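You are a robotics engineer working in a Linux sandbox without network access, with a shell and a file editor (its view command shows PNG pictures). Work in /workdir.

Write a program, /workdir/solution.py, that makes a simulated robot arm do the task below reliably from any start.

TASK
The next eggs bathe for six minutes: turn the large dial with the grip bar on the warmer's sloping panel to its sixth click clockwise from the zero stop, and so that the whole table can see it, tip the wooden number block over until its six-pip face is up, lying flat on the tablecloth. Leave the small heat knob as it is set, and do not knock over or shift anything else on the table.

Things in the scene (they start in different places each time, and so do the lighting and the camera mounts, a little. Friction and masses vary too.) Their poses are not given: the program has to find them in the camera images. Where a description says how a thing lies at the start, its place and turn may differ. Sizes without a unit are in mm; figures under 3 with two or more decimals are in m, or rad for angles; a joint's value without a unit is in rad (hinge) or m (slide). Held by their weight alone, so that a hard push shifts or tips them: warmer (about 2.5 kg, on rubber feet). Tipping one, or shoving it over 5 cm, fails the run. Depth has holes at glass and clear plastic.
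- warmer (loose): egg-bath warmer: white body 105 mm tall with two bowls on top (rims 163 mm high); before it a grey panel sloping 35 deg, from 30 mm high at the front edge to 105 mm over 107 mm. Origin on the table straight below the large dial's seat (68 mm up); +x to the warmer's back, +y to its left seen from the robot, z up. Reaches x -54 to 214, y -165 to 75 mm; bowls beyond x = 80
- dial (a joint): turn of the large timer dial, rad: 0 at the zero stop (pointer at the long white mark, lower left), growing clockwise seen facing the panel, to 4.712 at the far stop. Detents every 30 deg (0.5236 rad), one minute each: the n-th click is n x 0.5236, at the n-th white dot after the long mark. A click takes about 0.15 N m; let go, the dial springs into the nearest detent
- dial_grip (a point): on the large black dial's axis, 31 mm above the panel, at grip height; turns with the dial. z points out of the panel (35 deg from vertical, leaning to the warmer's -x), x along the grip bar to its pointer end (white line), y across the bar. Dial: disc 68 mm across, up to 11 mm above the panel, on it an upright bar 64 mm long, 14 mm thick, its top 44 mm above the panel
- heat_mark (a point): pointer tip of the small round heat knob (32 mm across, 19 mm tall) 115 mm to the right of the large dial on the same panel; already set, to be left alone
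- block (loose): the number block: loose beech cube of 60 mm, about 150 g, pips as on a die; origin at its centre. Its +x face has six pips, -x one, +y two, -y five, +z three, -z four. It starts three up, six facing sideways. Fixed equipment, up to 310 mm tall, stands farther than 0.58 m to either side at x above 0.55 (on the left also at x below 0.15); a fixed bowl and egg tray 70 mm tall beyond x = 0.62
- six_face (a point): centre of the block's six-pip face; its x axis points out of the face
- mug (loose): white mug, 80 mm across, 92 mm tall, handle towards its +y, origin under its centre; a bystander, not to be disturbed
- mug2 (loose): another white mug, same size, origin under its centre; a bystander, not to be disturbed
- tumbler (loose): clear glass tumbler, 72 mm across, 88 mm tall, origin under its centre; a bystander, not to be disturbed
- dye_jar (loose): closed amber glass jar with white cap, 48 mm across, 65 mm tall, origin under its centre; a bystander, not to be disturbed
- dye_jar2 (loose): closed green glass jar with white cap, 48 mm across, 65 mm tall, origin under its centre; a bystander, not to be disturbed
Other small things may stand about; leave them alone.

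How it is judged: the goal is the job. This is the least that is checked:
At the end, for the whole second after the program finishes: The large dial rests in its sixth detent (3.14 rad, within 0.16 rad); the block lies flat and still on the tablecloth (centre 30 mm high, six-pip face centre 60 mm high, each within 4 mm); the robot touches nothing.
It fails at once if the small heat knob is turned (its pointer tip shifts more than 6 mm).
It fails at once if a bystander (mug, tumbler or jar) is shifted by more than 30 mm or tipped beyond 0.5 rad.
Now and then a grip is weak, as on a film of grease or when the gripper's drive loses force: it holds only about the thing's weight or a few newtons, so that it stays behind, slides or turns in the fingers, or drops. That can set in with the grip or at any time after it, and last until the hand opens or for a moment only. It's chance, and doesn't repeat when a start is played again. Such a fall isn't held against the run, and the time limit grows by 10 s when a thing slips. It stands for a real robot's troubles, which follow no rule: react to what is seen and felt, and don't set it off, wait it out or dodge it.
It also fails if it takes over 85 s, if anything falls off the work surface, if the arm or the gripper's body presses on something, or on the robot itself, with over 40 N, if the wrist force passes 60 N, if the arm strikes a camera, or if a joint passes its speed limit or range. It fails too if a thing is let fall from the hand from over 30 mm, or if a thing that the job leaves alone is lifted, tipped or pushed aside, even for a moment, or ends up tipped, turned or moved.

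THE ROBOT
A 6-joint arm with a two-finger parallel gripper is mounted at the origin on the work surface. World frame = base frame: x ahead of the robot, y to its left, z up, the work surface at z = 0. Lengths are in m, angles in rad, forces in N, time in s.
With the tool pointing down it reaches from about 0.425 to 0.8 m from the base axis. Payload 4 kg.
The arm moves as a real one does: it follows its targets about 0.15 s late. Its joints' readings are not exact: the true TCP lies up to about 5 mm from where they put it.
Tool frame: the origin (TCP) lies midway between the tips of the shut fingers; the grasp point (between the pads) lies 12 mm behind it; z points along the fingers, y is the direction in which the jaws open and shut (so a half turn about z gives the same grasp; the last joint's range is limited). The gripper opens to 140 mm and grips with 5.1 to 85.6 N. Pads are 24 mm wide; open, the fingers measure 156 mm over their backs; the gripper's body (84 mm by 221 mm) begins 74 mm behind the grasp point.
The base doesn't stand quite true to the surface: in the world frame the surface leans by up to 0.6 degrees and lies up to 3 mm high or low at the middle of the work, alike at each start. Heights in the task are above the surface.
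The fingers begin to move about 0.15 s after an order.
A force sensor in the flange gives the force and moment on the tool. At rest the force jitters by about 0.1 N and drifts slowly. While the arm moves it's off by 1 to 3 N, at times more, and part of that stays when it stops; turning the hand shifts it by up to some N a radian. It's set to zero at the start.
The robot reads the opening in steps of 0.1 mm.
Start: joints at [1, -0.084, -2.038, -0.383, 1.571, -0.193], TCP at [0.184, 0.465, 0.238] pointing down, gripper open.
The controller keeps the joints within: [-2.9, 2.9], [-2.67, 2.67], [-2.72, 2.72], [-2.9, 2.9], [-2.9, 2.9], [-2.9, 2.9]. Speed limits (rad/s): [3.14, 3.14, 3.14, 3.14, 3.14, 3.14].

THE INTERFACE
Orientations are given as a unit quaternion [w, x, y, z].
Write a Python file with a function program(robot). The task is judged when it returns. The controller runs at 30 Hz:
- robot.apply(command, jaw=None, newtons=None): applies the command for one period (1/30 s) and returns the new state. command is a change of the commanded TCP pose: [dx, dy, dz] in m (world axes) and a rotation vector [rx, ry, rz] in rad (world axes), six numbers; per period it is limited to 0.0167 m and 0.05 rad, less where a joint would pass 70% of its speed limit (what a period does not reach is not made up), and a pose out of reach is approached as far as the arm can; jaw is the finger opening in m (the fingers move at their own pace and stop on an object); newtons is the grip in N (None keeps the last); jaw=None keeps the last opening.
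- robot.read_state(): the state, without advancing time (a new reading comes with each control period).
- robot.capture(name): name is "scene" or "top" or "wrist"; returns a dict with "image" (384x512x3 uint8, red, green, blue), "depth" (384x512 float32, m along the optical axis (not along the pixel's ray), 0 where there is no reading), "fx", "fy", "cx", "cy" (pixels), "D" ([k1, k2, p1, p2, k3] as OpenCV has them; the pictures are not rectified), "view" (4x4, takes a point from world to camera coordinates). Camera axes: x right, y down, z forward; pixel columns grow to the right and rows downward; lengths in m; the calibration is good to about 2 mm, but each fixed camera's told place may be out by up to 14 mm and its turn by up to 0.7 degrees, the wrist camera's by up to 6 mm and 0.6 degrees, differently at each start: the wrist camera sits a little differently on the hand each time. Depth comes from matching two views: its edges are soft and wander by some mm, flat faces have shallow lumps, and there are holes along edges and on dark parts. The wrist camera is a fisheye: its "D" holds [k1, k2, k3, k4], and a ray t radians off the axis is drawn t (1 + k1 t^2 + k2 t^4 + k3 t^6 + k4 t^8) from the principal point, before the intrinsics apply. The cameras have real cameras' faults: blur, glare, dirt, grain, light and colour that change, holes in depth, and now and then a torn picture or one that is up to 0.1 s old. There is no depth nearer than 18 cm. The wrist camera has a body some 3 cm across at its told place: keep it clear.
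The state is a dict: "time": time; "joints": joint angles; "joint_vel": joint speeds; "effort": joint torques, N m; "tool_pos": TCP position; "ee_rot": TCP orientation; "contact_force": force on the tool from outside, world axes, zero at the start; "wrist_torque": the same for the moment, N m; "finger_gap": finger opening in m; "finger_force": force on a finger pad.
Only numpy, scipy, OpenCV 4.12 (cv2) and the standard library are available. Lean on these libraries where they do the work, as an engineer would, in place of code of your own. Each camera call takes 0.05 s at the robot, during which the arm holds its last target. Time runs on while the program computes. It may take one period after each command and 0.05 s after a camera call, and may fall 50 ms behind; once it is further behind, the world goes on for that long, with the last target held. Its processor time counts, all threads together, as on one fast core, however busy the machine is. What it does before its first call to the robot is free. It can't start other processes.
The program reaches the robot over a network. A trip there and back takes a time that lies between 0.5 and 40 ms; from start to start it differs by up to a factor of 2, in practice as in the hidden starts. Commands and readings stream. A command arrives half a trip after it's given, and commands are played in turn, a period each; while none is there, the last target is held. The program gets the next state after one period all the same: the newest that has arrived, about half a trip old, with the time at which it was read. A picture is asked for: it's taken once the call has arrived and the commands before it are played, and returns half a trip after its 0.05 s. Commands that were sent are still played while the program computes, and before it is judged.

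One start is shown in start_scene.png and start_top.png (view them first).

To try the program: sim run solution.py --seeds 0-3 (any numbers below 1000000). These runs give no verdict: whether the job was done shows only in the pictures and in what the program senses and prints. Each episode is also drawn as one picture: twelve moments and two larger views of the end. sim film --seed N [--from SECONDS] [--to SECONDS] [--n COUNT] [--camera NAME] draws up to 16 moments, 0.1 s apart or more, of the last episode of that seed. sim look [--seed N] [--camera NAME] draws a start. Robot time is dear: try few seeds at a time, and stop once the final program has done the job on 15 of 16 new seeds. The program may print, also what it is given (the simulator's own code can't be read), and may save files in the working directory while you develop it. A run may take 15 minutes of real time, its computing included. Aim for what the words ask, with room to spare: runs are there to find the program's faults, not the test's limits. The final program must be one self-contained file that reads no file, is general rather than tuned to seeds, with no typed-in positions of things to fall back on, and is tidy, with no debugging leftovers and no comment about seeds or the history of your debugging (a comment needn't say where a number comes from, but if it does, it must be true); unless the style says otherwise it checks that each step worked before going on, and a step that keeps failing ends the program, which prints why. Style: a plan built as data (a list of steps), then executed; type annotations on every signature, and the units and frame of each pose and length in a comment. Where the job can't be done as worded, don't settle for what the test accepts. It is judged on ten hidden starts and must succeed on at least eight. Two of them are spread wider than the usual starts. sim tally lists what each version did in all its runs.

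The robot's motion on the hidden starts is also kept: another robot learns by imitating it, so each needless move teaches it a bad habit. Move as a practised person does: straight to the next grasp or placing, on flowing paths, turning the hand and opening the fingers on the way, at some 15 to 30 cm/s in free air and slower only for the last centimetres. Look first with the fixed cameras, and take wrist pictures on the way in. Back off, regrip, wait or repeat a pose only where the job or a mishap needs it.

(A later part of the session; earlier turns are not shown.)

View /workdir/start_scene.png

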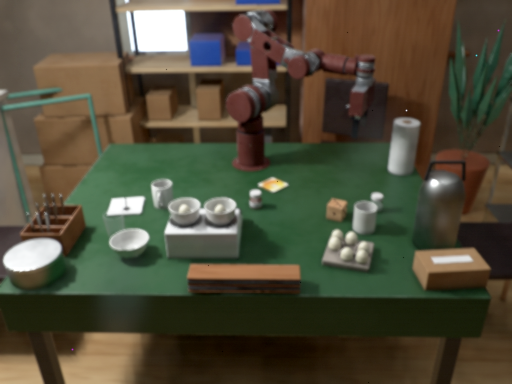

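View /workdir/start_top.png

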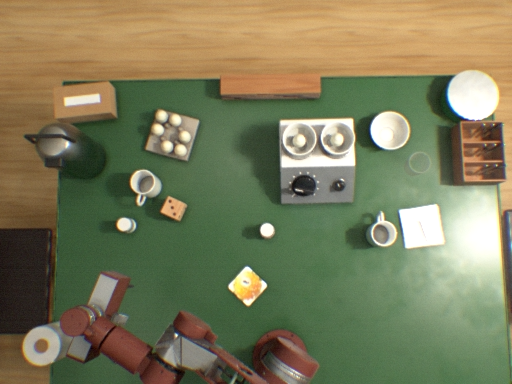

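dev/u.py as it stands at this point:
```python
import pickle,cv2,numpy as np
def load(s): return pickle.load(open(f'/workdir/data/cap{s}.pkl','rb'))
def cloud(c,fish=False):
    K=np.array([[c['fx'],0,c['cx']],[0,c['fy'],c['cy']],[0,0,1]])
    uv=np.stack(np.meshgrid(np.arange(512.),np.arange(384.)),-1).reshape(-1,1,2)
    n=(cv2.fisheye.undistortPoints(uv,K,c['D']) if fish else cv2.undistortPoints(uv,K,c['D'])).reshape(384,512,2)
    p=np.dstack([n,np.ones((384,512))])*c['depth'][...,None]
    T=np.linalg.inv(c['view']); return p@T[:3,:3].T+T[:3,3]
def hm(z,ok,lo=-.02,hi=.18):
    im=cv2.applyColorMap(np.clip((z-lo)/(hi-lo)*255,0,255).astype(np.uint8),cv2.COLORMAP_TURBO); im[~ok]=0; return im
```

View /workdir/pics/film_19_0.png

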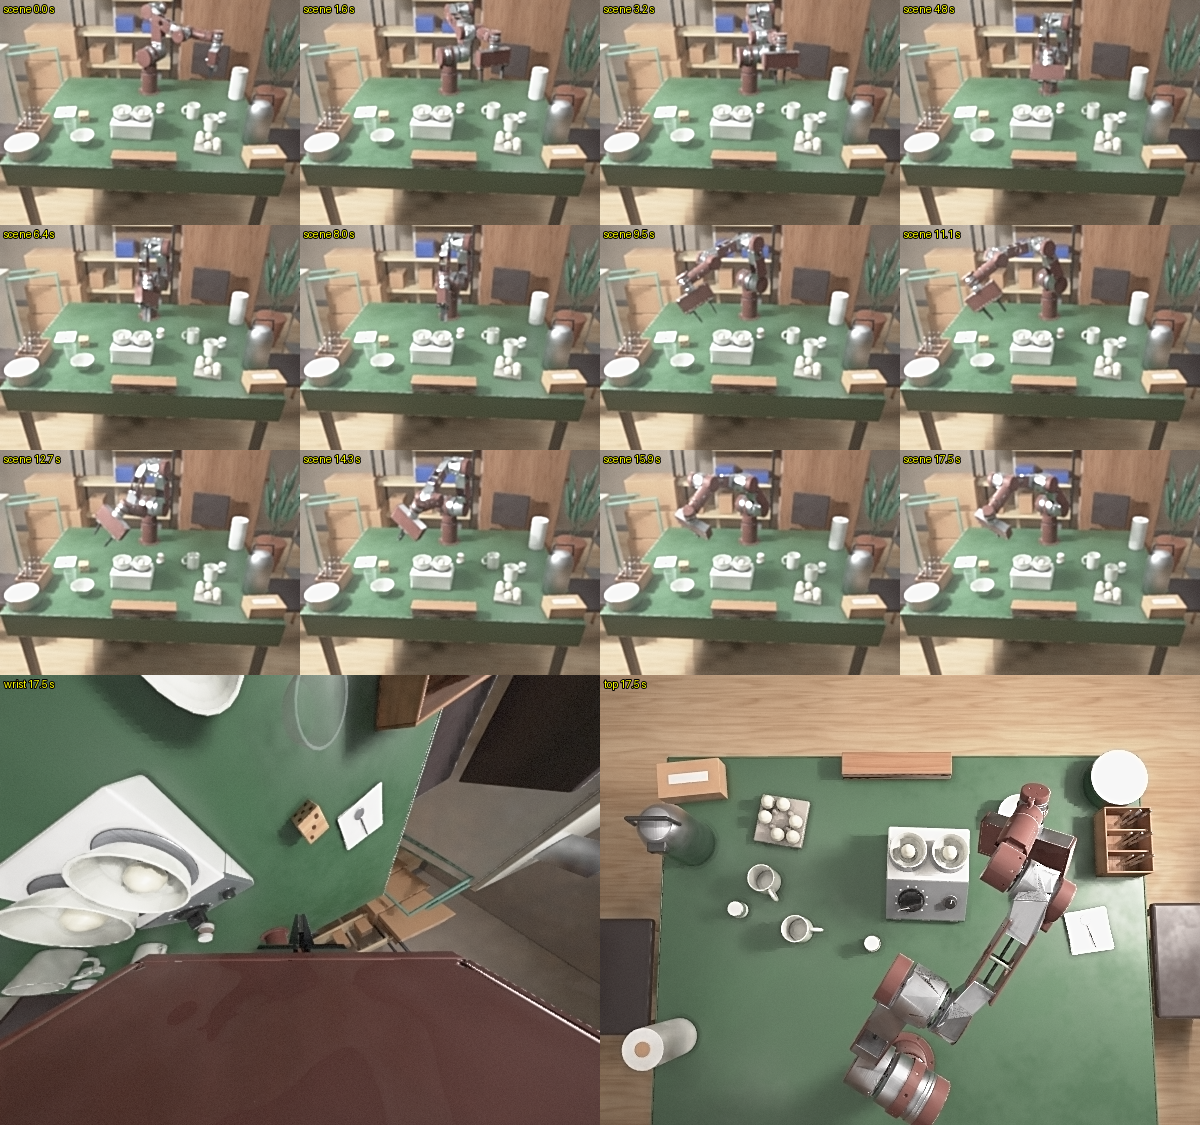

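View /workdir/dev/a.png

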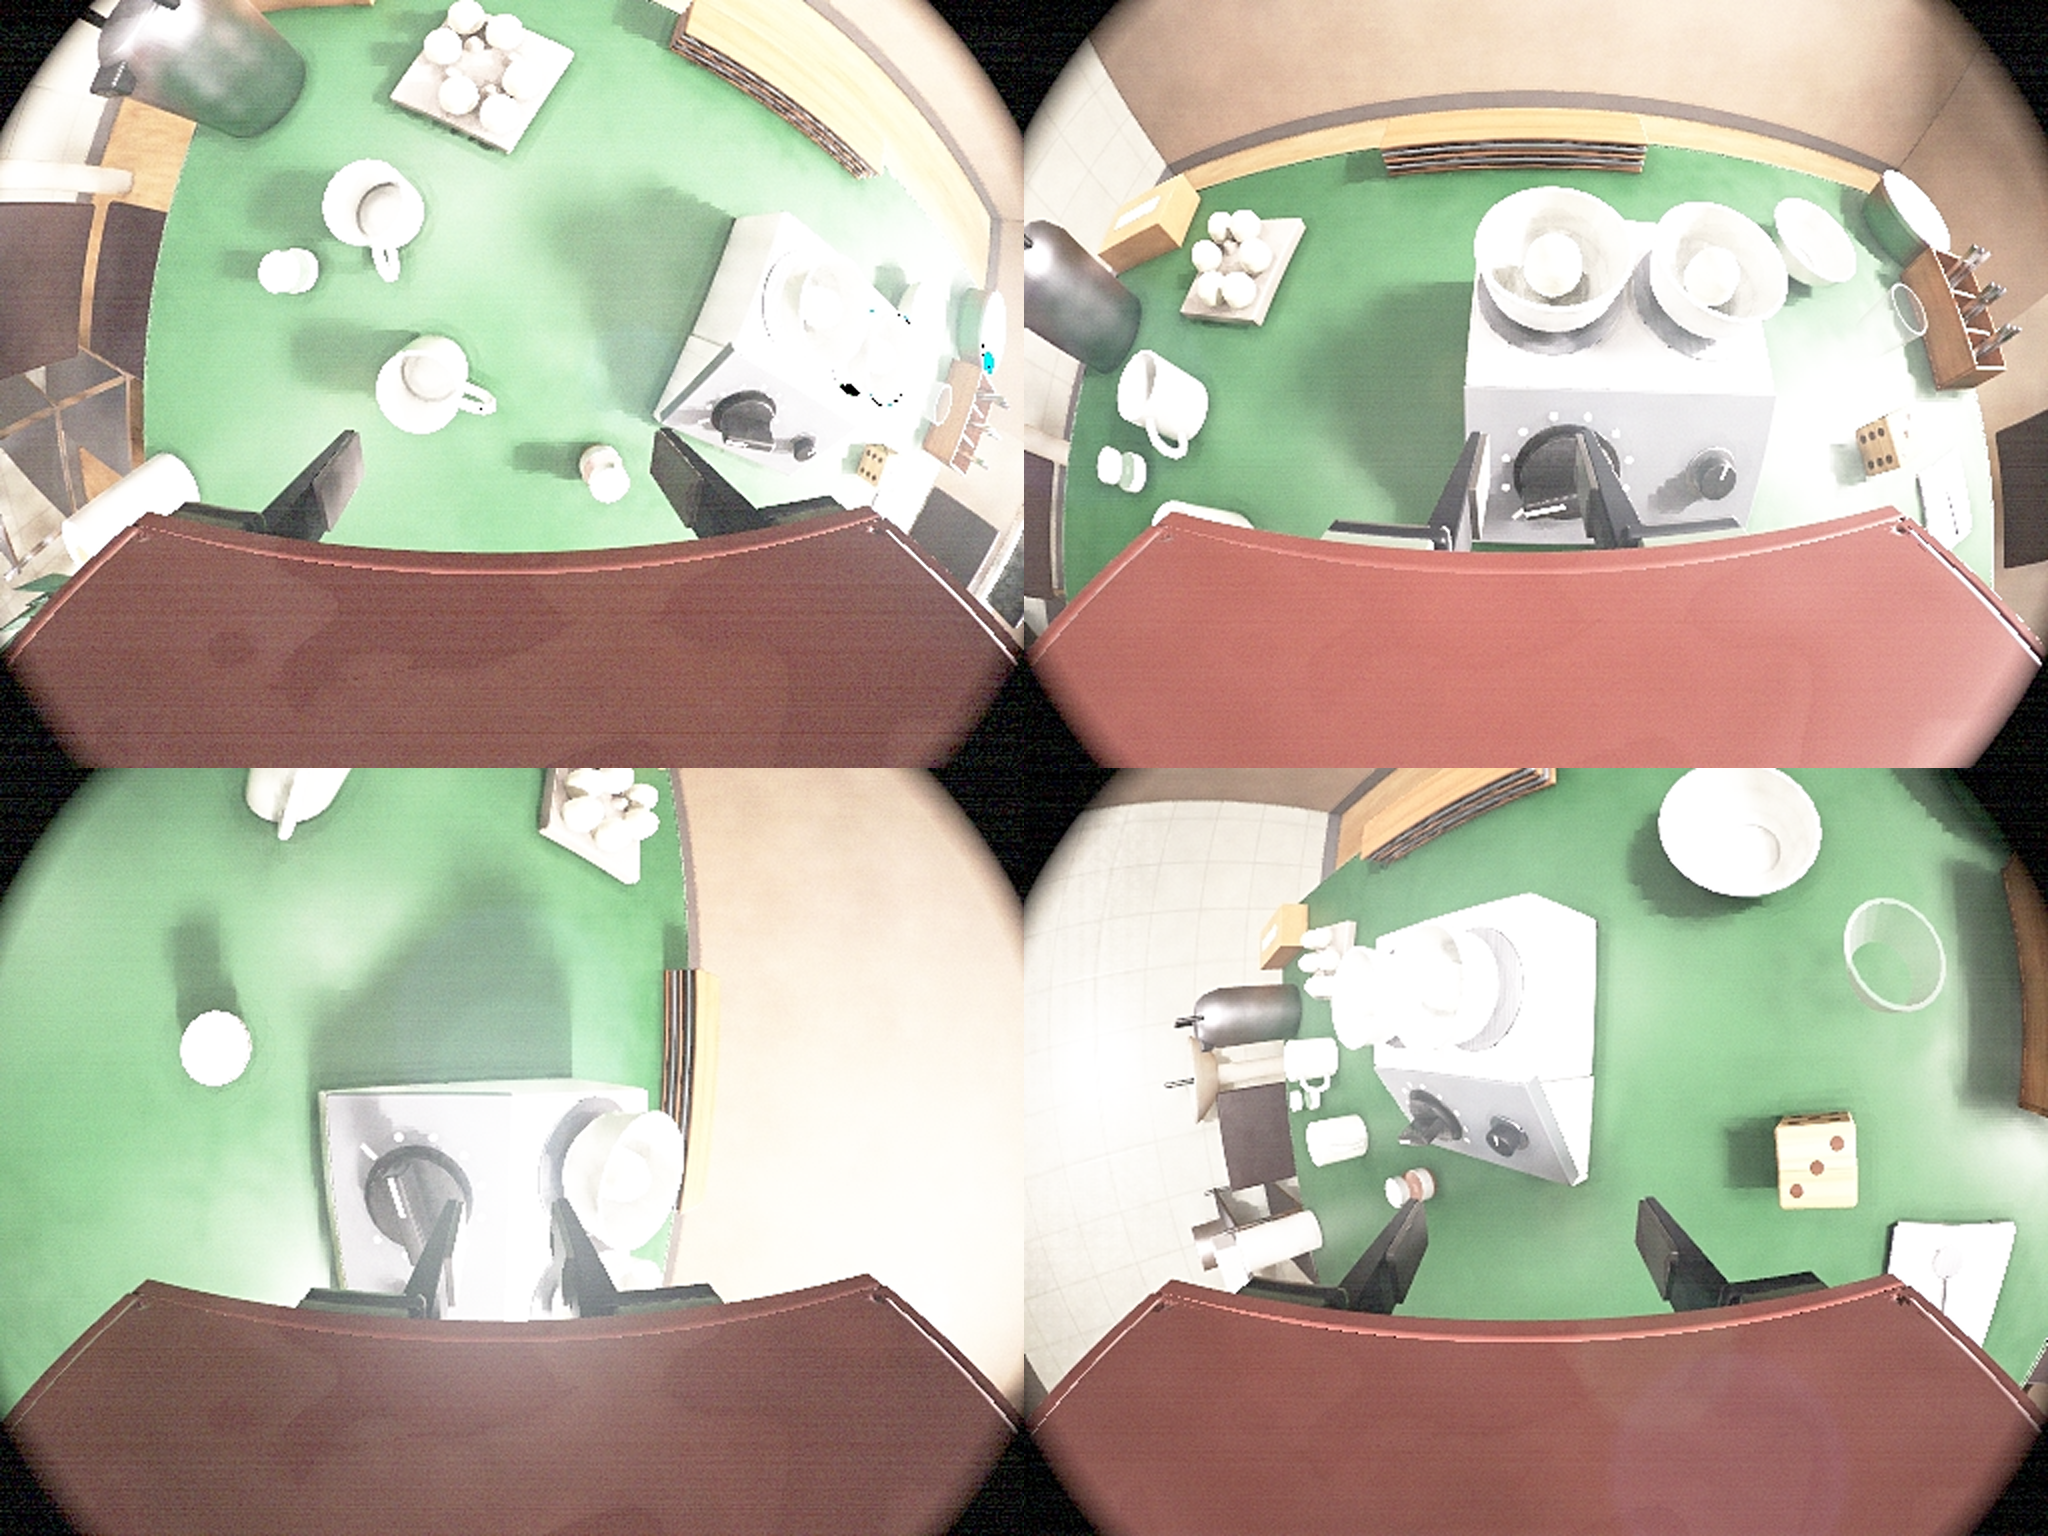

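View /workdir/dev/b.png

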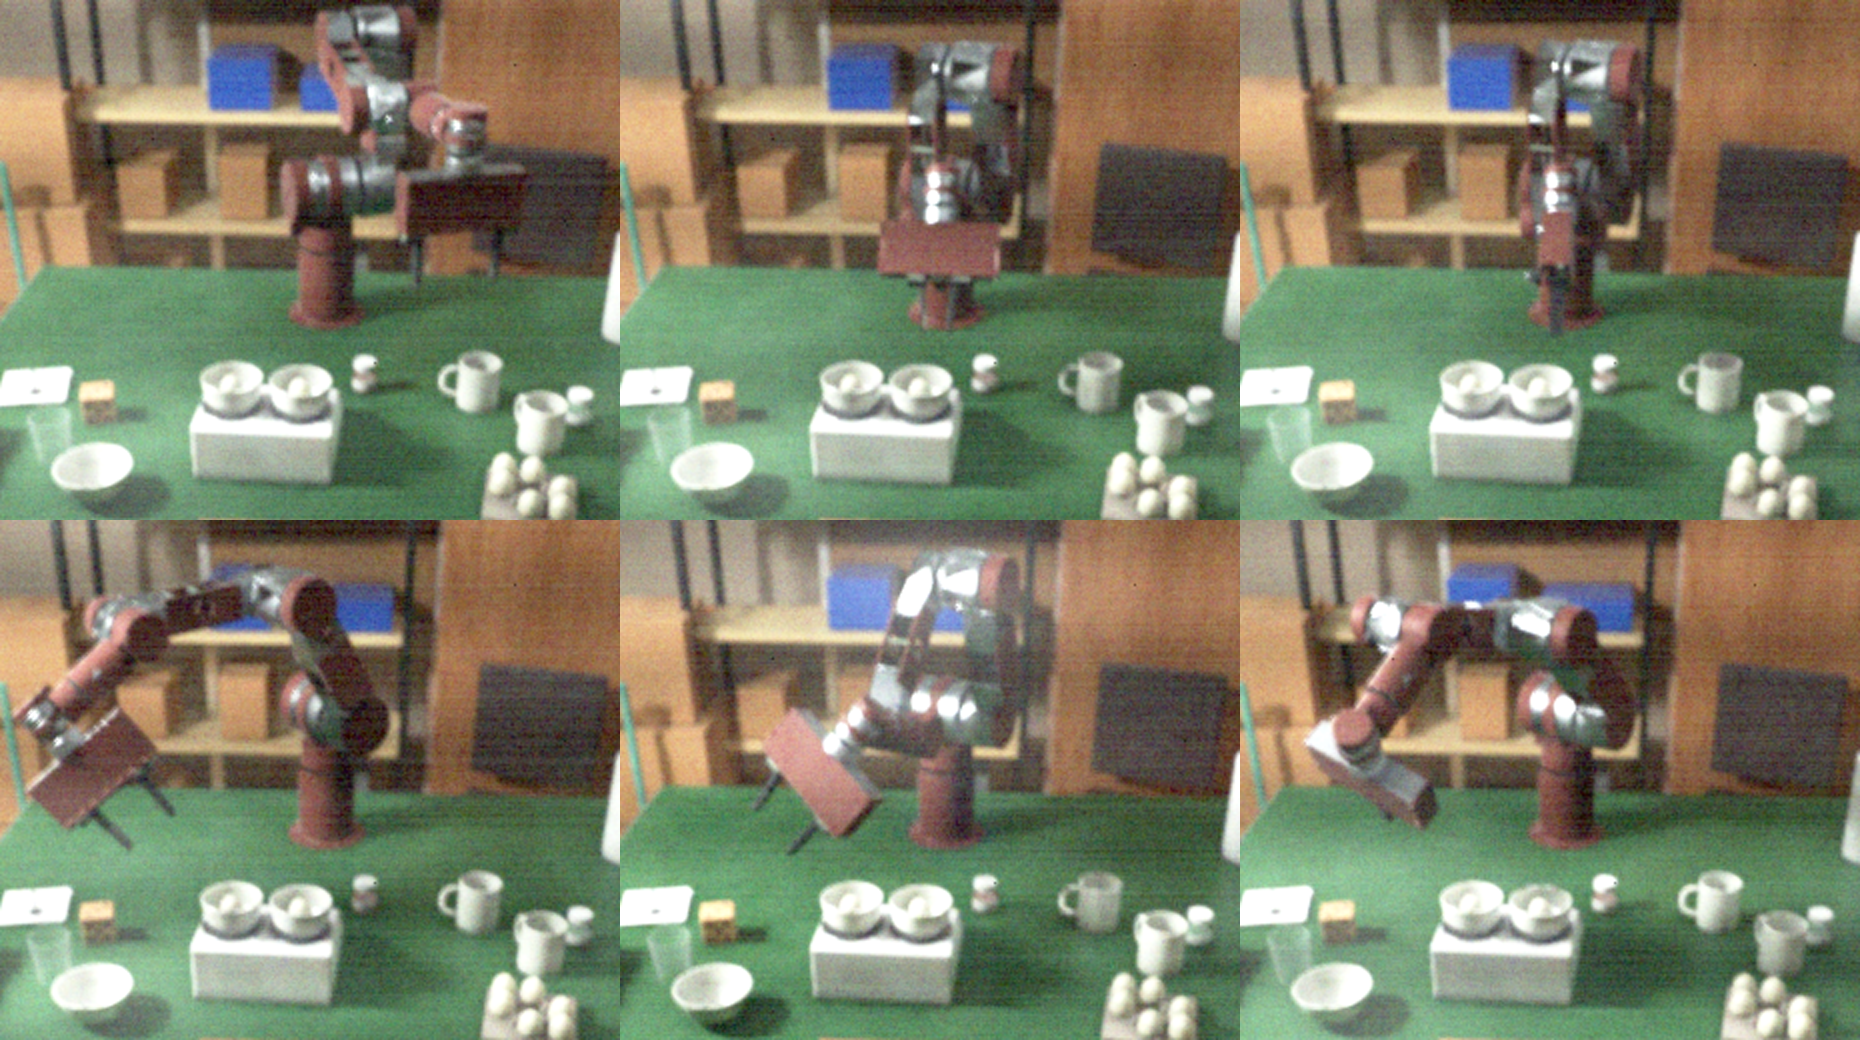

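```bash
cd /workdir; cat > dev/fitkin.py <<'E'
import pickle,numpy as np
from scipy.spatial.transform import Rotation as Ro
from scipy.optimize import least_squares
np.set_printoptions(precision=4,suppress=True,linewidth=160)
log,caps=pickle.load(open('data/kin.pkl','rb'))
Q=np.array([l[0]['joints'] for l in log]);P=np.array([l[0]['tool_pos'] for l in log]);R=Ro.from_quat([l[0]['ee_rot'] for l in log],scalar_first=True)
def fk(x,Q):
    w=x[:18].reshape(6,3); w=w/np.linalg.norm(w,axis=1)[:,None]; o=x[18:36].reshape(6,3)
    p=np.tile(x[36:39],(len(Q),1)); r=Ro.from_rotvec(np.tile(x[39:42],(len(Q),1)))
    for j in range(5,-1,-1):
        e=Ro.from_rotvec(Q[:,j:j+1]*w[j]); p=e.apply(p-o[j])+o[j]; r=e*r
    return p,r
def res(x):
    p,r=fk(x,Q[::4]); w=x[:18].reshape(6,3)
    return np.r_[(p-P[::4]).ravel(),.3*(r*R[::4].inv()).as_rotvec().ravel(),np.linalg.norm(w,axis=1)-1,(w*x[18:36].reshape(6,3)).sum(1)]
rng=np.random.default_rng(0)
for t in range(20):
    x=np.r_[0,0,1,0,1,0,0,-1,0,0,1,0,rng.normal(size=6),rng.normal(size=21)*.2,rng.normal(size=3)]
    s=least_squares(res,x,max_nfev=60); print(s.cost)
    if s.cost<1e-4:break
x=s.x;print(x[:18].reshape(6,3),x[18:36].reshape(6,3),x[36:39],Ro.from_rotvec(x[39:]).as_matrix(),np.abs(s.fun).max(),sep='\n')
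for c in caps:
    s=c['state'];T=np.eye(4);T[:3,:3]=Ro.from_quat(s['ee_rot'],scalar_first=True).as_matrix();T[:3,3]=s['tool_pos']
    print((np.linalg.inv(T)@np.linalg.inv(c['wrist']['view']))[:3].ravel())
for l in log[:75:2]: print(round(l[0]['time'],3),l[0]['tool_pos']-l[1],l[0]['contact_force'],l[0]['wrist_torque'],l[0]['effort'])
E
python3 dev/fitkin.py
```

```text
4.539197766119249e-28
[[ 0. -0.  1.]
 [ 0.  1. -0.]
 [-0. -1.  0.]
 [ 0.  1. -0.]
 [-0.  0.  1.]
 [-0. -1.  0.]]
[[-0.     -0.     -0.    ]
 [-0.      0.      0.3016]
 [-0.      0.      0.6171]
 [-0.      0.      0.9299]
 [-0.      0.0957 -0.    ]
 [-0.      0.      1.1569]]
[-0.     -0.1648  1.1569]
[[ 0. -1. -0.]
 [ 0.  0. -1.]
 [ 1.  0.  0.]]
2.942091015256665e-15
[-0.0008 -0.9622 -0.2723  0.0824  1.     -0.0007 -0.0006  0.0011  0.0004 -0.2723  0.9622 -0.1812]
[-0.0008 -0.9622 -0.2723  0.0824  1.     -0.0006 -0.0006  0.0011  0.0004 -0.2723  0.9622 -0.1812]
[-0.0008 -0.9622 -0.2723  0.0824  1.     -0.0007 -0.0006  0.0011  0.0004 -0.2723  0.9622 -0.1812]
[-0.0008 -0.9622 -0.2723  0.0824  1.     -0.0007 -0.0006  0.0011  0.0004 -0.2723  0.9622 -0.1812]
[-0.0008 -0.9622 -0.2723  0.0824  1.     -0.0006 -0.0006  0.0011  0.0004 -0.2723  0.9622 -0.1811]
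[-0.0008 -0.9622 -0.2723  0.0824  1.     -0.0007 -0.0006  0.0011  0.0004 -0.2723  0.9622 -0.1812]
0.033 [-0.0002  0.0002 -0.    ] [ 0.3609  0.0042 -0.04  ] [-0.0165 -0.0164 -0.0188] [ -0.4472 -26.1773  25.6526  -6.0737  -0.03    -0.0019]
0.1 [-0.002   0.0015 -0.0003] [-0.1113 -0.0643 -0.073 ] [0.0058 0.0117 0.0176] [ -2.5661 -27.1473  26.4999  -6.2561   0.0098   0.0741]
0.167 [-0.0046  0.0039 -0.0005] [-0.6553  0.4335 -0.0107] [0.0091 0.0582 0.014 ] [ -3.8319 -28.2792  28.3704  -6.5705  -0.1037   0.2267]
0.233 [-0.0069  0.007   0.0002] [-1.375   0.2833 -0.8915] [ 0.0127  0.071  -0.0025] [ -3.8489 -28.7516  27.7084  -5.7685  -0.1408   0.171 ]
0.3 [-0.009   0.0104  0.0015] [-1.1461  0.3976  0.2462] [0.0218 0.0786 0.0034] [ -4.0295 -27.8484  24.8918  -5.2108  -0.1939   0.1874]
0.367 [-0.011   0.0135  0.0025] [-0.9231  1.59    0.6458] [0.0273 0.0485 0.0102] [ -3.7991 -27.2449  23.4679  -5.3078  -0.3224   0.1601]
0.433 [-0.0131  0.0158  0.0028] [-0.5922  0.1429  0.4859] [ 0.0231  0.0451 -0.0003] [ -3.7029 -26.2272  23.8317  -5.2636  -0.2866   0.2205]
0.5 [-0.0151  0.0175  0.0024] [-0.2328  0.4069  0.1916] [-0.008   0.0367  0.0053] [ -3.4776 -25.9075  24.6486  -5.4905  -0.2699   0.2045]
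0.567 [-0.017   0.0191  0.0021] [ 0.083   1.1851 -1.5462] [ 0.016   0.0271 -0.0023] [ -3.3765 -25.0684  24.8528  -5.4232  -0.2866   0.2219]
0.633 [-0.0188  0.0206  0.0018] [-0.2729  1.1369 -0.6539] [0.0181 0.0109 0.0171] [ -3.2622 -24.103   25.0219  -5.3931  -0.2728   0.1878]
0.7 [-0.0203  0.0218  0.0016] [-0.5057  0.1053 -0.0864] [-0.0047  0.0019 -0.0032] [ -3.054  -23.1568  25.1575  -5.4325  -0.2189   0.213 ]
0.767 [-0.0216  0.0229  0.0014] [-1.0585 -0.2279  1.3243] [-0.0029  0.0042  0.0006] [ -2.9041 -22.2922  25.3292  -5.45    -0.2389   0.1734]
0.833 [-0.0226  0.0238  0.0013] [-0.441  -0.5844  0.2998] [-0.0147 -0.005   0.0142] [ -2.7354 -21.5103  25.9036  -5.4952  -0.2551   0.1837]
0.9 [-0.0236  0.0243  0.0009] [ 0.6302 -0.7469 -0.1536] [-0.0041 -0.0325 -0.0046] [ -2.4997 -20.3988  28.7086  -5.3777  -0.2739   0.1762]
0.967 [-0.0245  0.0245  0.0002] [ 0.188  -1.0766 -1.2461] [-0.0274 -0.04   -0.0144] [ -2.3576 -20.7118  29.525   -5.6886  -0.2886   0.1924]
1.033 [-0.0248  0.0248  0.0002] [1.8768 0.2981 0.8003] [-0.0285 -0.0538 -0.0109] [ -2.1146 -20.105   29.0637  -5.5769  -0.2406   0.169 ]
1.1 [-0.0249  0.025   0.0003] [ 1.9908 -0.6022 -0.3363] [-0.0395 -0.0513 -0.0084] [ -1.9033 -19.7537  28.9086  -5.509   -0.1985   0.1621]
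1.167 [-0.0248  0.0248  0.0004] [ 2.5992 -0.8233 -1.0048] [-0.0347 -0.0526 -0.0006] [ -1.5577 -13.618   29.2639  -5.5487  -0.2246   0.1747]
1.233 [-0.0244  0.0246  0.001 ] [ 2.312  -0.5341 -0.1366] [-0.0606 -0.0685 -0.0258] [ -1.6164 -12.3154  29.0085  -5.5061  -0.2283   0.1941]
1.3 [-0.0237  0.0241  0.0014] [ 1.3571 -1.3439 -0.1173] [-0.0522 -0.0795 -0.0127] [ -1.2245 -13.1094  28.7404  -5.4581  -0.1961   0.164 ]
1.367 [-0.0229  0.0233  0.0014] [ 2.5708  0.5262 -0.8358] [-0.0714 -0.0965 -0.022 ] [ -1.0493 -14.0966  28.9952  -5.5529  -0.1844   0.2158]
1.433 [-0.0218  0.0224  0.0015] [ 3.3699 -2.4212 -0.3263] [-0.086  -0.0915 -0.0245] [ -0.8621 -14.898   28.8826  -5.5393  -0.1445   0.189 ]
1.5 [-0.0204  0.0212  0.0017] [ 3.5099 -0.6575 -0.0427] [-0.0807 -0.0922 -0.0209] [ -0.7154 -15.6739  28.7796  -5.5033  -0.2201   0.1639]
1.567 [-0.0188  0.0199  0.002 ] [ 2.6658 -1.8028  0.0111] [-0.1018 -0.1149 -0.0161] [ -0.49   -16.6226  28.5925  -5.527   -0.1957   0.1436]
1.633 [-0.017   0.0184  0.0023] [ 3.7597 -2.1709  0.9922] [-0.1208 -0.1238 -0.0121] [ -0.3072 -17.547   28.4641  -5.4701  -0.1898   0.1678]
1.7 [-0.0149  0.0166  0.0026] [ 3.5922 -2.3049 -0.0859] [-0.1255 -0.1181 -0.023 ] [ -0.1371 -18.4793  28.2823  -5.5143  -0.1831   0.1683]
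1.767 [-0.0125  0.0147  0.0029] [ 3.5743 -1.3588 -0.7718] [-0.1453 -0.144  -0.0304] [  0.1225 -18.9232  28.3349  -5.5494  -0.1431   0.2178]
1.833 [-0.0098  0.0128  0.0035] [ 3.9227 -2.3949  0.009 ] [-0.138  -0.1606 -0.0274] [  0.1858 -20.4085  27.9728  -5.5061  -0.1818   0.153 ]
1.9 [-0.0069  0.0108  0.004 ] [ 4.5336 -2.856   0.0486] [-0.1525 -0.1645 -0.0324] [  0.3277 -21.3947  27.6357  -5.4616  -0.1084   0.1652]
1.967 [-0.0037  0.0085  0.0045] [ 4.7859 -3.0662 -0.1006] [-0.1469 -0.1692 -0.0292] [  0.4391 -22.2721  27.4954  -5.492   -0.0983   0.1084]
2.033 [-0.0007  0.0062  0.005 ] [ 4.7015 -2.4715  0.0113] [-0.1359 -0.1466 -0.0363] [  0.5475 -22.7867  27.4334  -5.5797  -0.0534   0.0757]
2.1 [0.0011 0.0049 0.0053] [ 3.8335 -2.8252  0.0242] [-0.1436 -0.1302 -0.0303] [ -0.1078 -22.0942  27.7828  -5.4919   0.0046   0.1504]
2.167 [0.0018 0.0045 0.0055] [ 3.5969 -2.4486 -0.4864] [-0.1361 -0.1139 -0.0352] [ -1.1261 -20.9909  28.3521  -5.56     0.0276   0.178 ]
2.233 [0.002  0.0044 0.0057] [ 3.5074 -2.2415 -0.3465] [-0.1004 -0.1181 -0.0379] [ -1.5422 -20.3836  28.5434  -5.5433   0.0044   0.0971]
2.3 [0.0022 0.0043 0.0058] [ 3.3636 -2.1829 -0.2467] [-0.1201 -0.0967 -0.0326] [ -1.6537 -20.1234  28.621   -5.5389   0.0273   0.1997]
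2.367 [0.0023 0.0043 0.0058] [ 3.2806 -2.2861 -0.4757] [-0.111  -0.1019 -0.0336] [ -1.6834 -20.1214  28.6384  -5.5461   0.0063   0.1572]
2.592 [0.0025 0.0043 0.0059] [ 3.565  -2.3918 -0.4075] [-0.1117 -0.1215 -0.0333] [ -1.7406 -20.2647  28.5473  -5.6272   0.0592   0.1329]
2.658 [0.0025 0.0058 0.0066] [ 3.5956 -2.2584 -0.2201] [-0.113  -0.1038 -0.0389] [ -2.1794 -25.9541  24.1235  -7.4592   0.0426   0.1553]
```

```bash
cd /workdir; python3 - <<'E'
import sys; sys.path.insert(0,'dev')
from u import *
rows=[]
for s in range(16):
    c=load(s)['wrist'][0]; im=c['image'][:,:,::-1]
    K=np.array([[c['fx'],0,c['cx']],[0,c['fy'],c['cy']],[0,0,1]])
    T=np.array([[-0.0008,-0.9622,-0.2723,0.0824],[1,-0.0007,-0.0006,0.0011],[0.0004,-0.2723,0.9622,-0.1812]])
    big=cv2.resize(im,None,fx=4,fy=4,interpolation=cv2.INTER_CUBIC)
    for sy in(-1,1):
      for x in (-.012,0,.012):
        for z in (0,-.024):
          p=(np.array([x,sy*.0702,z])-T[:,3])@T[:,:3]
          uv=cv2.fisheye.projectPoints(p.reshape(1,1,3),np.zeros(3),np.zeros(3),K,c['D'])[0].ravel()
          cv2.circle(big,tuple(np.round((uv+.5)*4-.5).astype(int)),2,(0,0,255),-1)
    rows.append(np.hstack([big[800:1100,540:780],big[800:1100,1260:1500]]))
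cv2.imwrite('dev/a.png',np.vstack([np.hstack(rows[i*4:i*4+4]) for i in range(4)]))
E
```

View /workdir/dev/a.png

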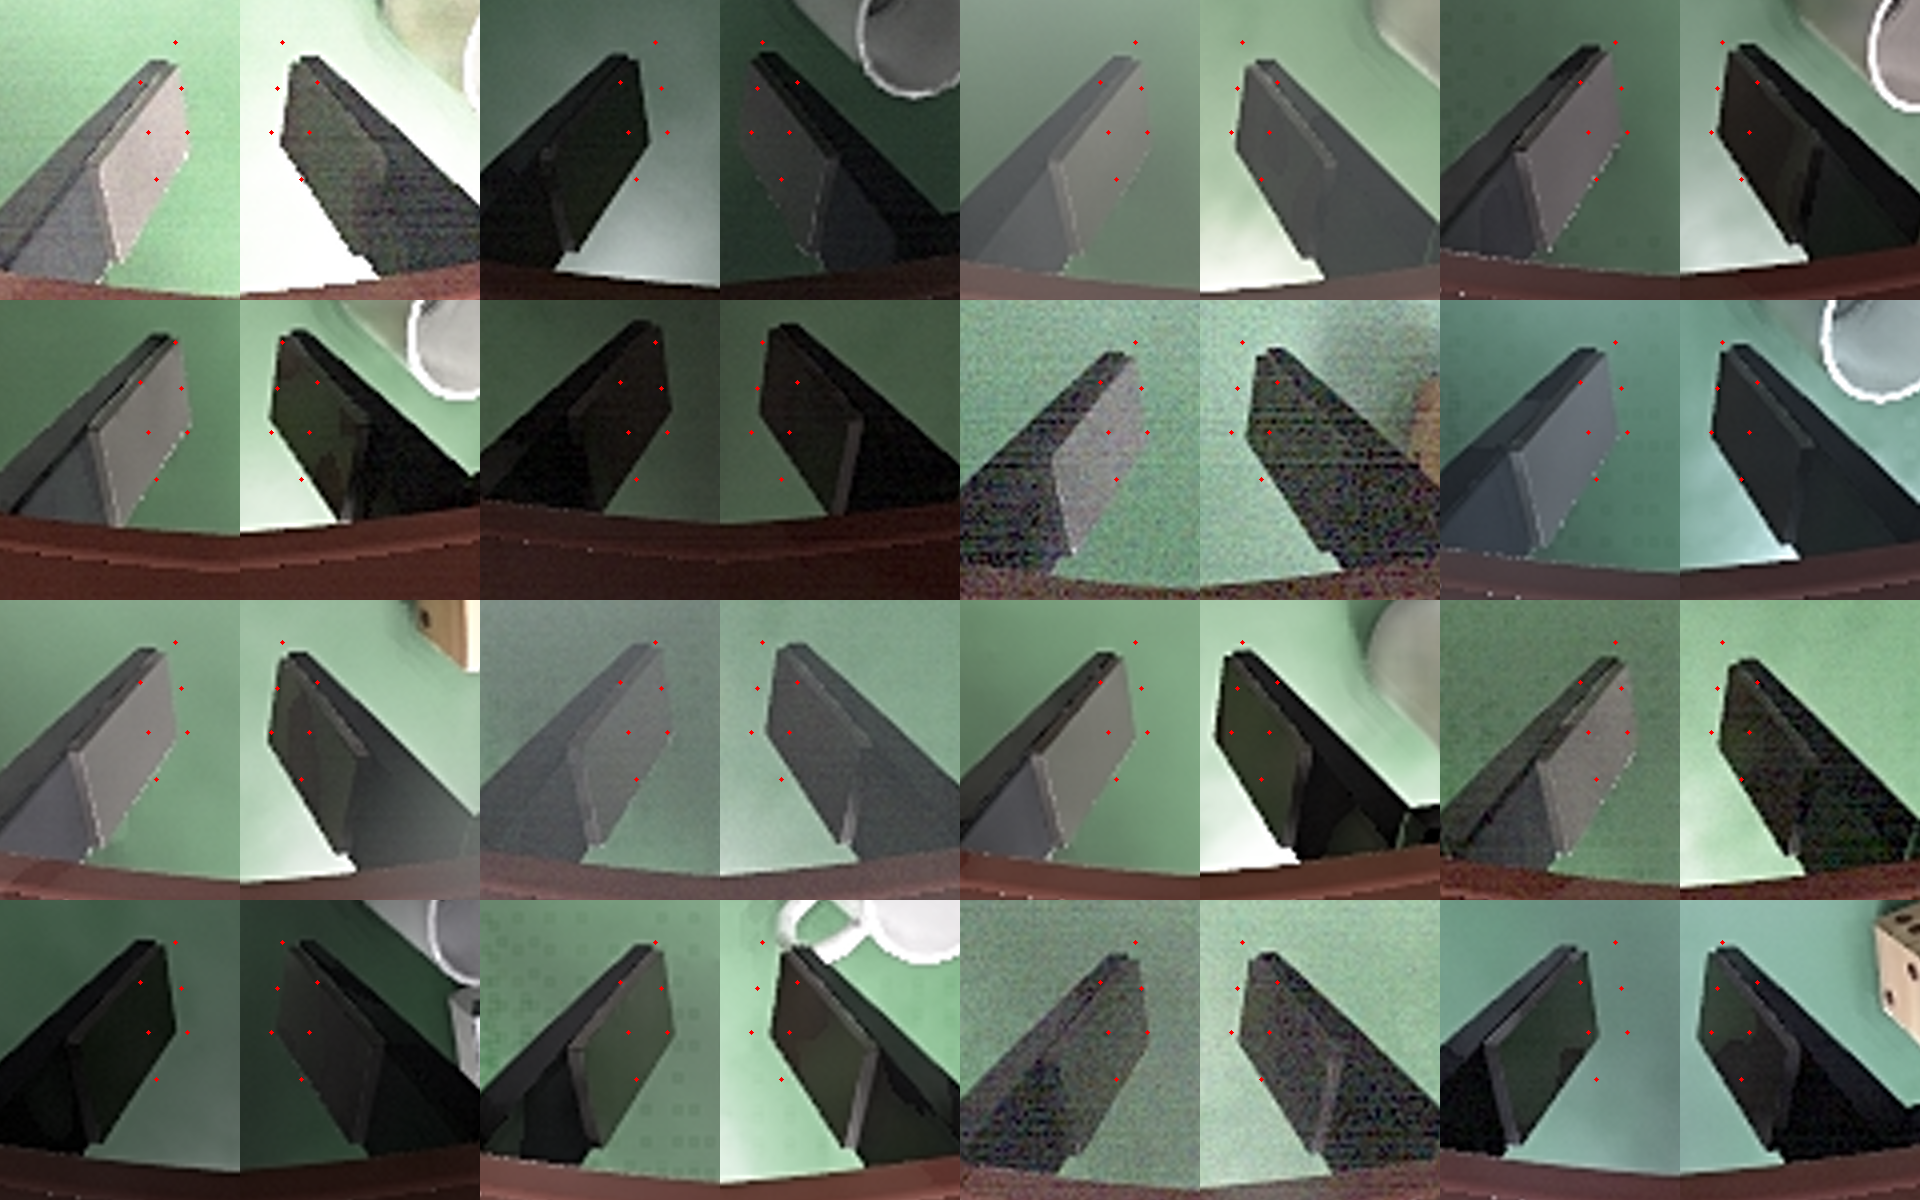

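```bash
cd /workdir; cat > dev/fing.py <<'E'
import sys; sys.path.insert(0,'/workdir/dev')
from u import *
from scipy.optimize import minimize
from scipy.ndimage import map_coordinates
np.set_printoptions(precision=2,suppress=True,linewidth=160)
T=np.array([[-0.0008,-0.9622,-0.2723,0.0824],[1,-0.0007,-0.0006,0.0011],[0.0004,-0.2723,0.9622,-0.1812]])
C=[load(s)['wrist'][0] for s in range(16)]
def proj(c,P):
    p=(P-T[:,3])@T[:,:3]; r=np.hypot(p[...,0],p[...,1]); t=np.arctan2(r,p[...,2]); D=c['D']
    k=t*(1+D[0]*t**2+D[1]*t**4+D[2]*t**6+D[3]*t**8)/r
    return np.stack([p[...,1]*k*c['fy']+c['cy'],p[...,0]*k*c['fx']+c['cx']])
def model(g):
    z0,w,t0,t1,dy=g; y=.0702+dy; ins=[];outs=[];e=.001
    for s in(-1,1):
        for a,b,n in [((w,y+t0,z0),(w,y+t1,z0-.03),(.7,.7,0)),((.011,y,z0),(-.011,y,z0),(0,-1,0)),((-.012,y,z0),(-.012,y,z0-.03),(-.7,-.7,0))]:
            p=np.linspace(a,b,14)*[1,s,1]; n=np.array(n)*[1,s,1]*e; ins.append(p-n);outs.append(p+n)
    return np.vstack(ins),np.vstack(outs)
F=[cv2.GaussianBlur(np.log(c['image'][...,1].astype(np.float32)+20)-.4*np.log(c['image'][...,0].astype(np.float32)+20),(0,0),.7) for c in C]
def score(i,m,d):
    a,b=[map_coordinates(F[i],proj(C[i],p-d[...,None,:]),order=1) for p in m]
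    return np.tanh((b-a)/.25).mean(-1)
G=np.stack(np.meshgrid(*[np.arange(-9,9.1,1.5)*1e-3]*3),-1).reshape(-1,3)
g=np.array([-.002,.012,.008,.008,0])
for it in range(4):
    m=model(g); ds=[]
    for i in range(16):
        d=G[score(i,m,G).argmax()]
        r=minimize(lambda d:-score(i,m,d*1e-3),d*1e3,method='Nelder-Mead',options=dict(initial_simplex=d*1e3+np.vstack([np.zeros(3),np.eye(3)]),xatol=.05)); ds.append(np.r_[r.x,-r.fun])
    ds=np.array(ds); print(g*1e3,ds.mean(0),ds.std(0))
    if it==3:break
    f=lambda x:-sum(score(i,model(np.r_[x[:4],0]*1e-3),(ds[i,:3]+[x[4],0,x[5]]-[0,0,ds[:,2].mean()])*1e-3) for i in range(16))
    r=minimize(lambda x:f(np.r_[x,0]),np.r_[g[:4]*1e3,0],method='Powell'); g=np.r_[r.x[:4],0]*1e-3
print(ds)
rows=[]
for i in range(16):
    big=cv2.resize(C[i]['image'][:,:,::-1],None,fx=4,fy=4,interpolation=cv2.INTER_CUBIC)
    for v,u in proj(C[i],(m[0]+m[1])/2-ds[i,:3]*1e-3).T: cv2.circle(big,(round(u*4+1.5),round(v*4+1.5)),1,(0,0,255),-1)
    rows.append(np.hstack([big[800:1050,560:780],big[800:1050,1260:1480]]))
cv2.imwrite('dev/a.png',np.vstack([np.hstack(rows[i*4:i*4+4]) for i in range(4)]))
E
python3 dev/fing.py
cat > dev/top.py <<'E'
import sys; sys.path.insert(0,'/workdir/dev')
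from u import *
np.set_printoptions(precision=4,suppress=True,linewidth=160)
for s in range(16):
    d=load(s); o=[]
    for n in ('top','scene','wrist'):
        c=d[n][0];P=cloud(c,n=='wrist')[c['depth']>0]
        P=P[(abs(P[:,2])<.04)&(P[:,0]>.0)&(P[:,0]<.85)&(abs(P[:,1])<.6)]
        A=np.c_[P[:,0]-.5,P[:,1],np.ones(len(P))];k=np.ones(len(P),bool)
        for t in(.02,.01,.006,.005,.004):
            w=np.linalg.lstsq(A[k],P[k,2],rcond=None)[0];r=P[:,2]-A@w;k=abs(r)<t
        o+=[w,round(r[abs(r)<.01].std(),4)]
    print(s,*o)
E
python3 dev/top.py
```

View /workdir/dev/a.png

```text
[-2. 12.  8.  8.  0.] [0.35 0.1  1.23 0.75] [2.31 2.46 2.35 0.1 ]
[-3.23 11.64  7.1   9.04  0.  ] [0.16 0.08 0.01 0.76] [2.3  2.46 2.33 0.09]
[-3.23 11.62  7.1   9.01  0.  ] [0.15 0.09 0.01 0.76] [2.29 2.45 2.34 0.09]
[-3.23 11.62  7.09  9.    0.  ] [0.14 0.09 0.03 0.76] [2.29 2.45 2.33 0.09]
[[ 2.51 -1.75  0.85  0.71]
 [ 1.54  3.53  0.97  0.7 ]
 [ 3.47 -0.77 -1.03  0.58]
 [-1.16  0.14  1.9   0.72]
 [-1.78 -0.04 -4.75  0.71]
 [-4.84 -1.55 -3.66  0.94]
 [-0.39 -2.    3.3   0.74]
 [-0.26  1.16  0.41  0.76]
 [ 0.5   1.95  0.41  0.75]
 [-1.08 -2.62  0.32  0.61]
 [ 2.78  3.81 -3.88  0.81]
 [ 3.8  -1.77 -0.79  0.7 ]
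 [-2.56  0.56  2.92  0.8 ]
 [-0.88 -3.38  1.13  0.88]
 [ 1.7  -1.38 -0.41  0.81]
 [-1.17  5.52  2.78  0.92]]
0 [-0.0124  0.006   0.0072] 0.004 [-0.0165  0.0114  0.0208] 0.0038 [-0.0166  0.0142 -0.0011] 0.0013
1 [-0.0123  0.0134  0.0004] 0.0041 [-0.007  0.011 -0.012] 0.0038 [-0.0111  0.0115  0.0015] 0.0013
2 [-0.0044  0.0063  0.0116] 0.0042 [-0.0096  0.0137 -0.0084] 0.0039 [-0.0033  0.0114  0.0015] 0.0013
3 [-0.011  -0.0044  0.0079] 0.0041 [-0.0052  0.0004 -0.0062] 0.0039 [-0.0133  0.012   0.0021] 0.0014
4 [-0.0135  0.0041 -0.0092] 0.0041 [-0.016   0.0039  0.0166] 0.0038 [-0.0112  0.0109 -0.0047] 0.0013
5 [-0.0104  0.0041 -0.0021] 0.0041 [-0.0147 -0.0021  0.0087] 0.0039 [-0.007   0.0129 -0.0036] 0.0013
6 [-0.0076 -0.0052  0.006 ] 0.0041 [-0.0047  0.0046 -0.0004] 0.0038 [-0.0122  0.0111  0.0035] 0.0013
7 [-0.0011  0.0023  0.0026] 0.0041 [-0.0165  0.0072  0.008 ] 0.0036 [-0.0086  0.0067  0.005 ] 0.0013
8 [-0.0099  0.0027  0.0089] 0.0041 [-0.0032 -0.0053 -0.0128] 0.0039 [-0.0035  0.0093  0.004 ] 0.0014
9 [-0.0078  0.0023  0.0032] 0.0042 [-0.0056  0.0117 -0.0064] 0.0038 [-0.0039  0.0182  0.0008] 0.0013
10 [-0.0124  0.0128 -0.0072] 0.0042 [-0.003   0.0096 -0.0032] 0.0039 [-0.0128  0.0147 -0.005 ] 0.0013
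11 [-0.0163  0.002  -0.0019] 0.0042 [-0.0143  0.0013  0.0056] 0.0038 [-0.0006  0.0083  0.0026] 0.0013
12 [-0.004   0.0104 -0.0045] 0.0041 [-0.0005 -0.0028 -0.018 ] 0.0039 [-0.0127  0.0133  0.0002] 0.0014
13 [0.0003 0.0059 0.0089] 0.0041 [-0.0016  0.0019 -0.0096] 0.0038 [-0.0012  0.0164  0.0035] 0.0014
14 [-0.009   0.0016  0.0035] 0.0041 [-0.0062  0.0139 -0.005 ] 0.0039 [-0.0112  0.0164 -0.0018] 0.0013
15 [-0.0154  0.0085  0.0013] 0.0042 [-0.0068  0.0113 -0.0074] 0.0038 [-0.015   0.0056  0.0063] 0.0013
```

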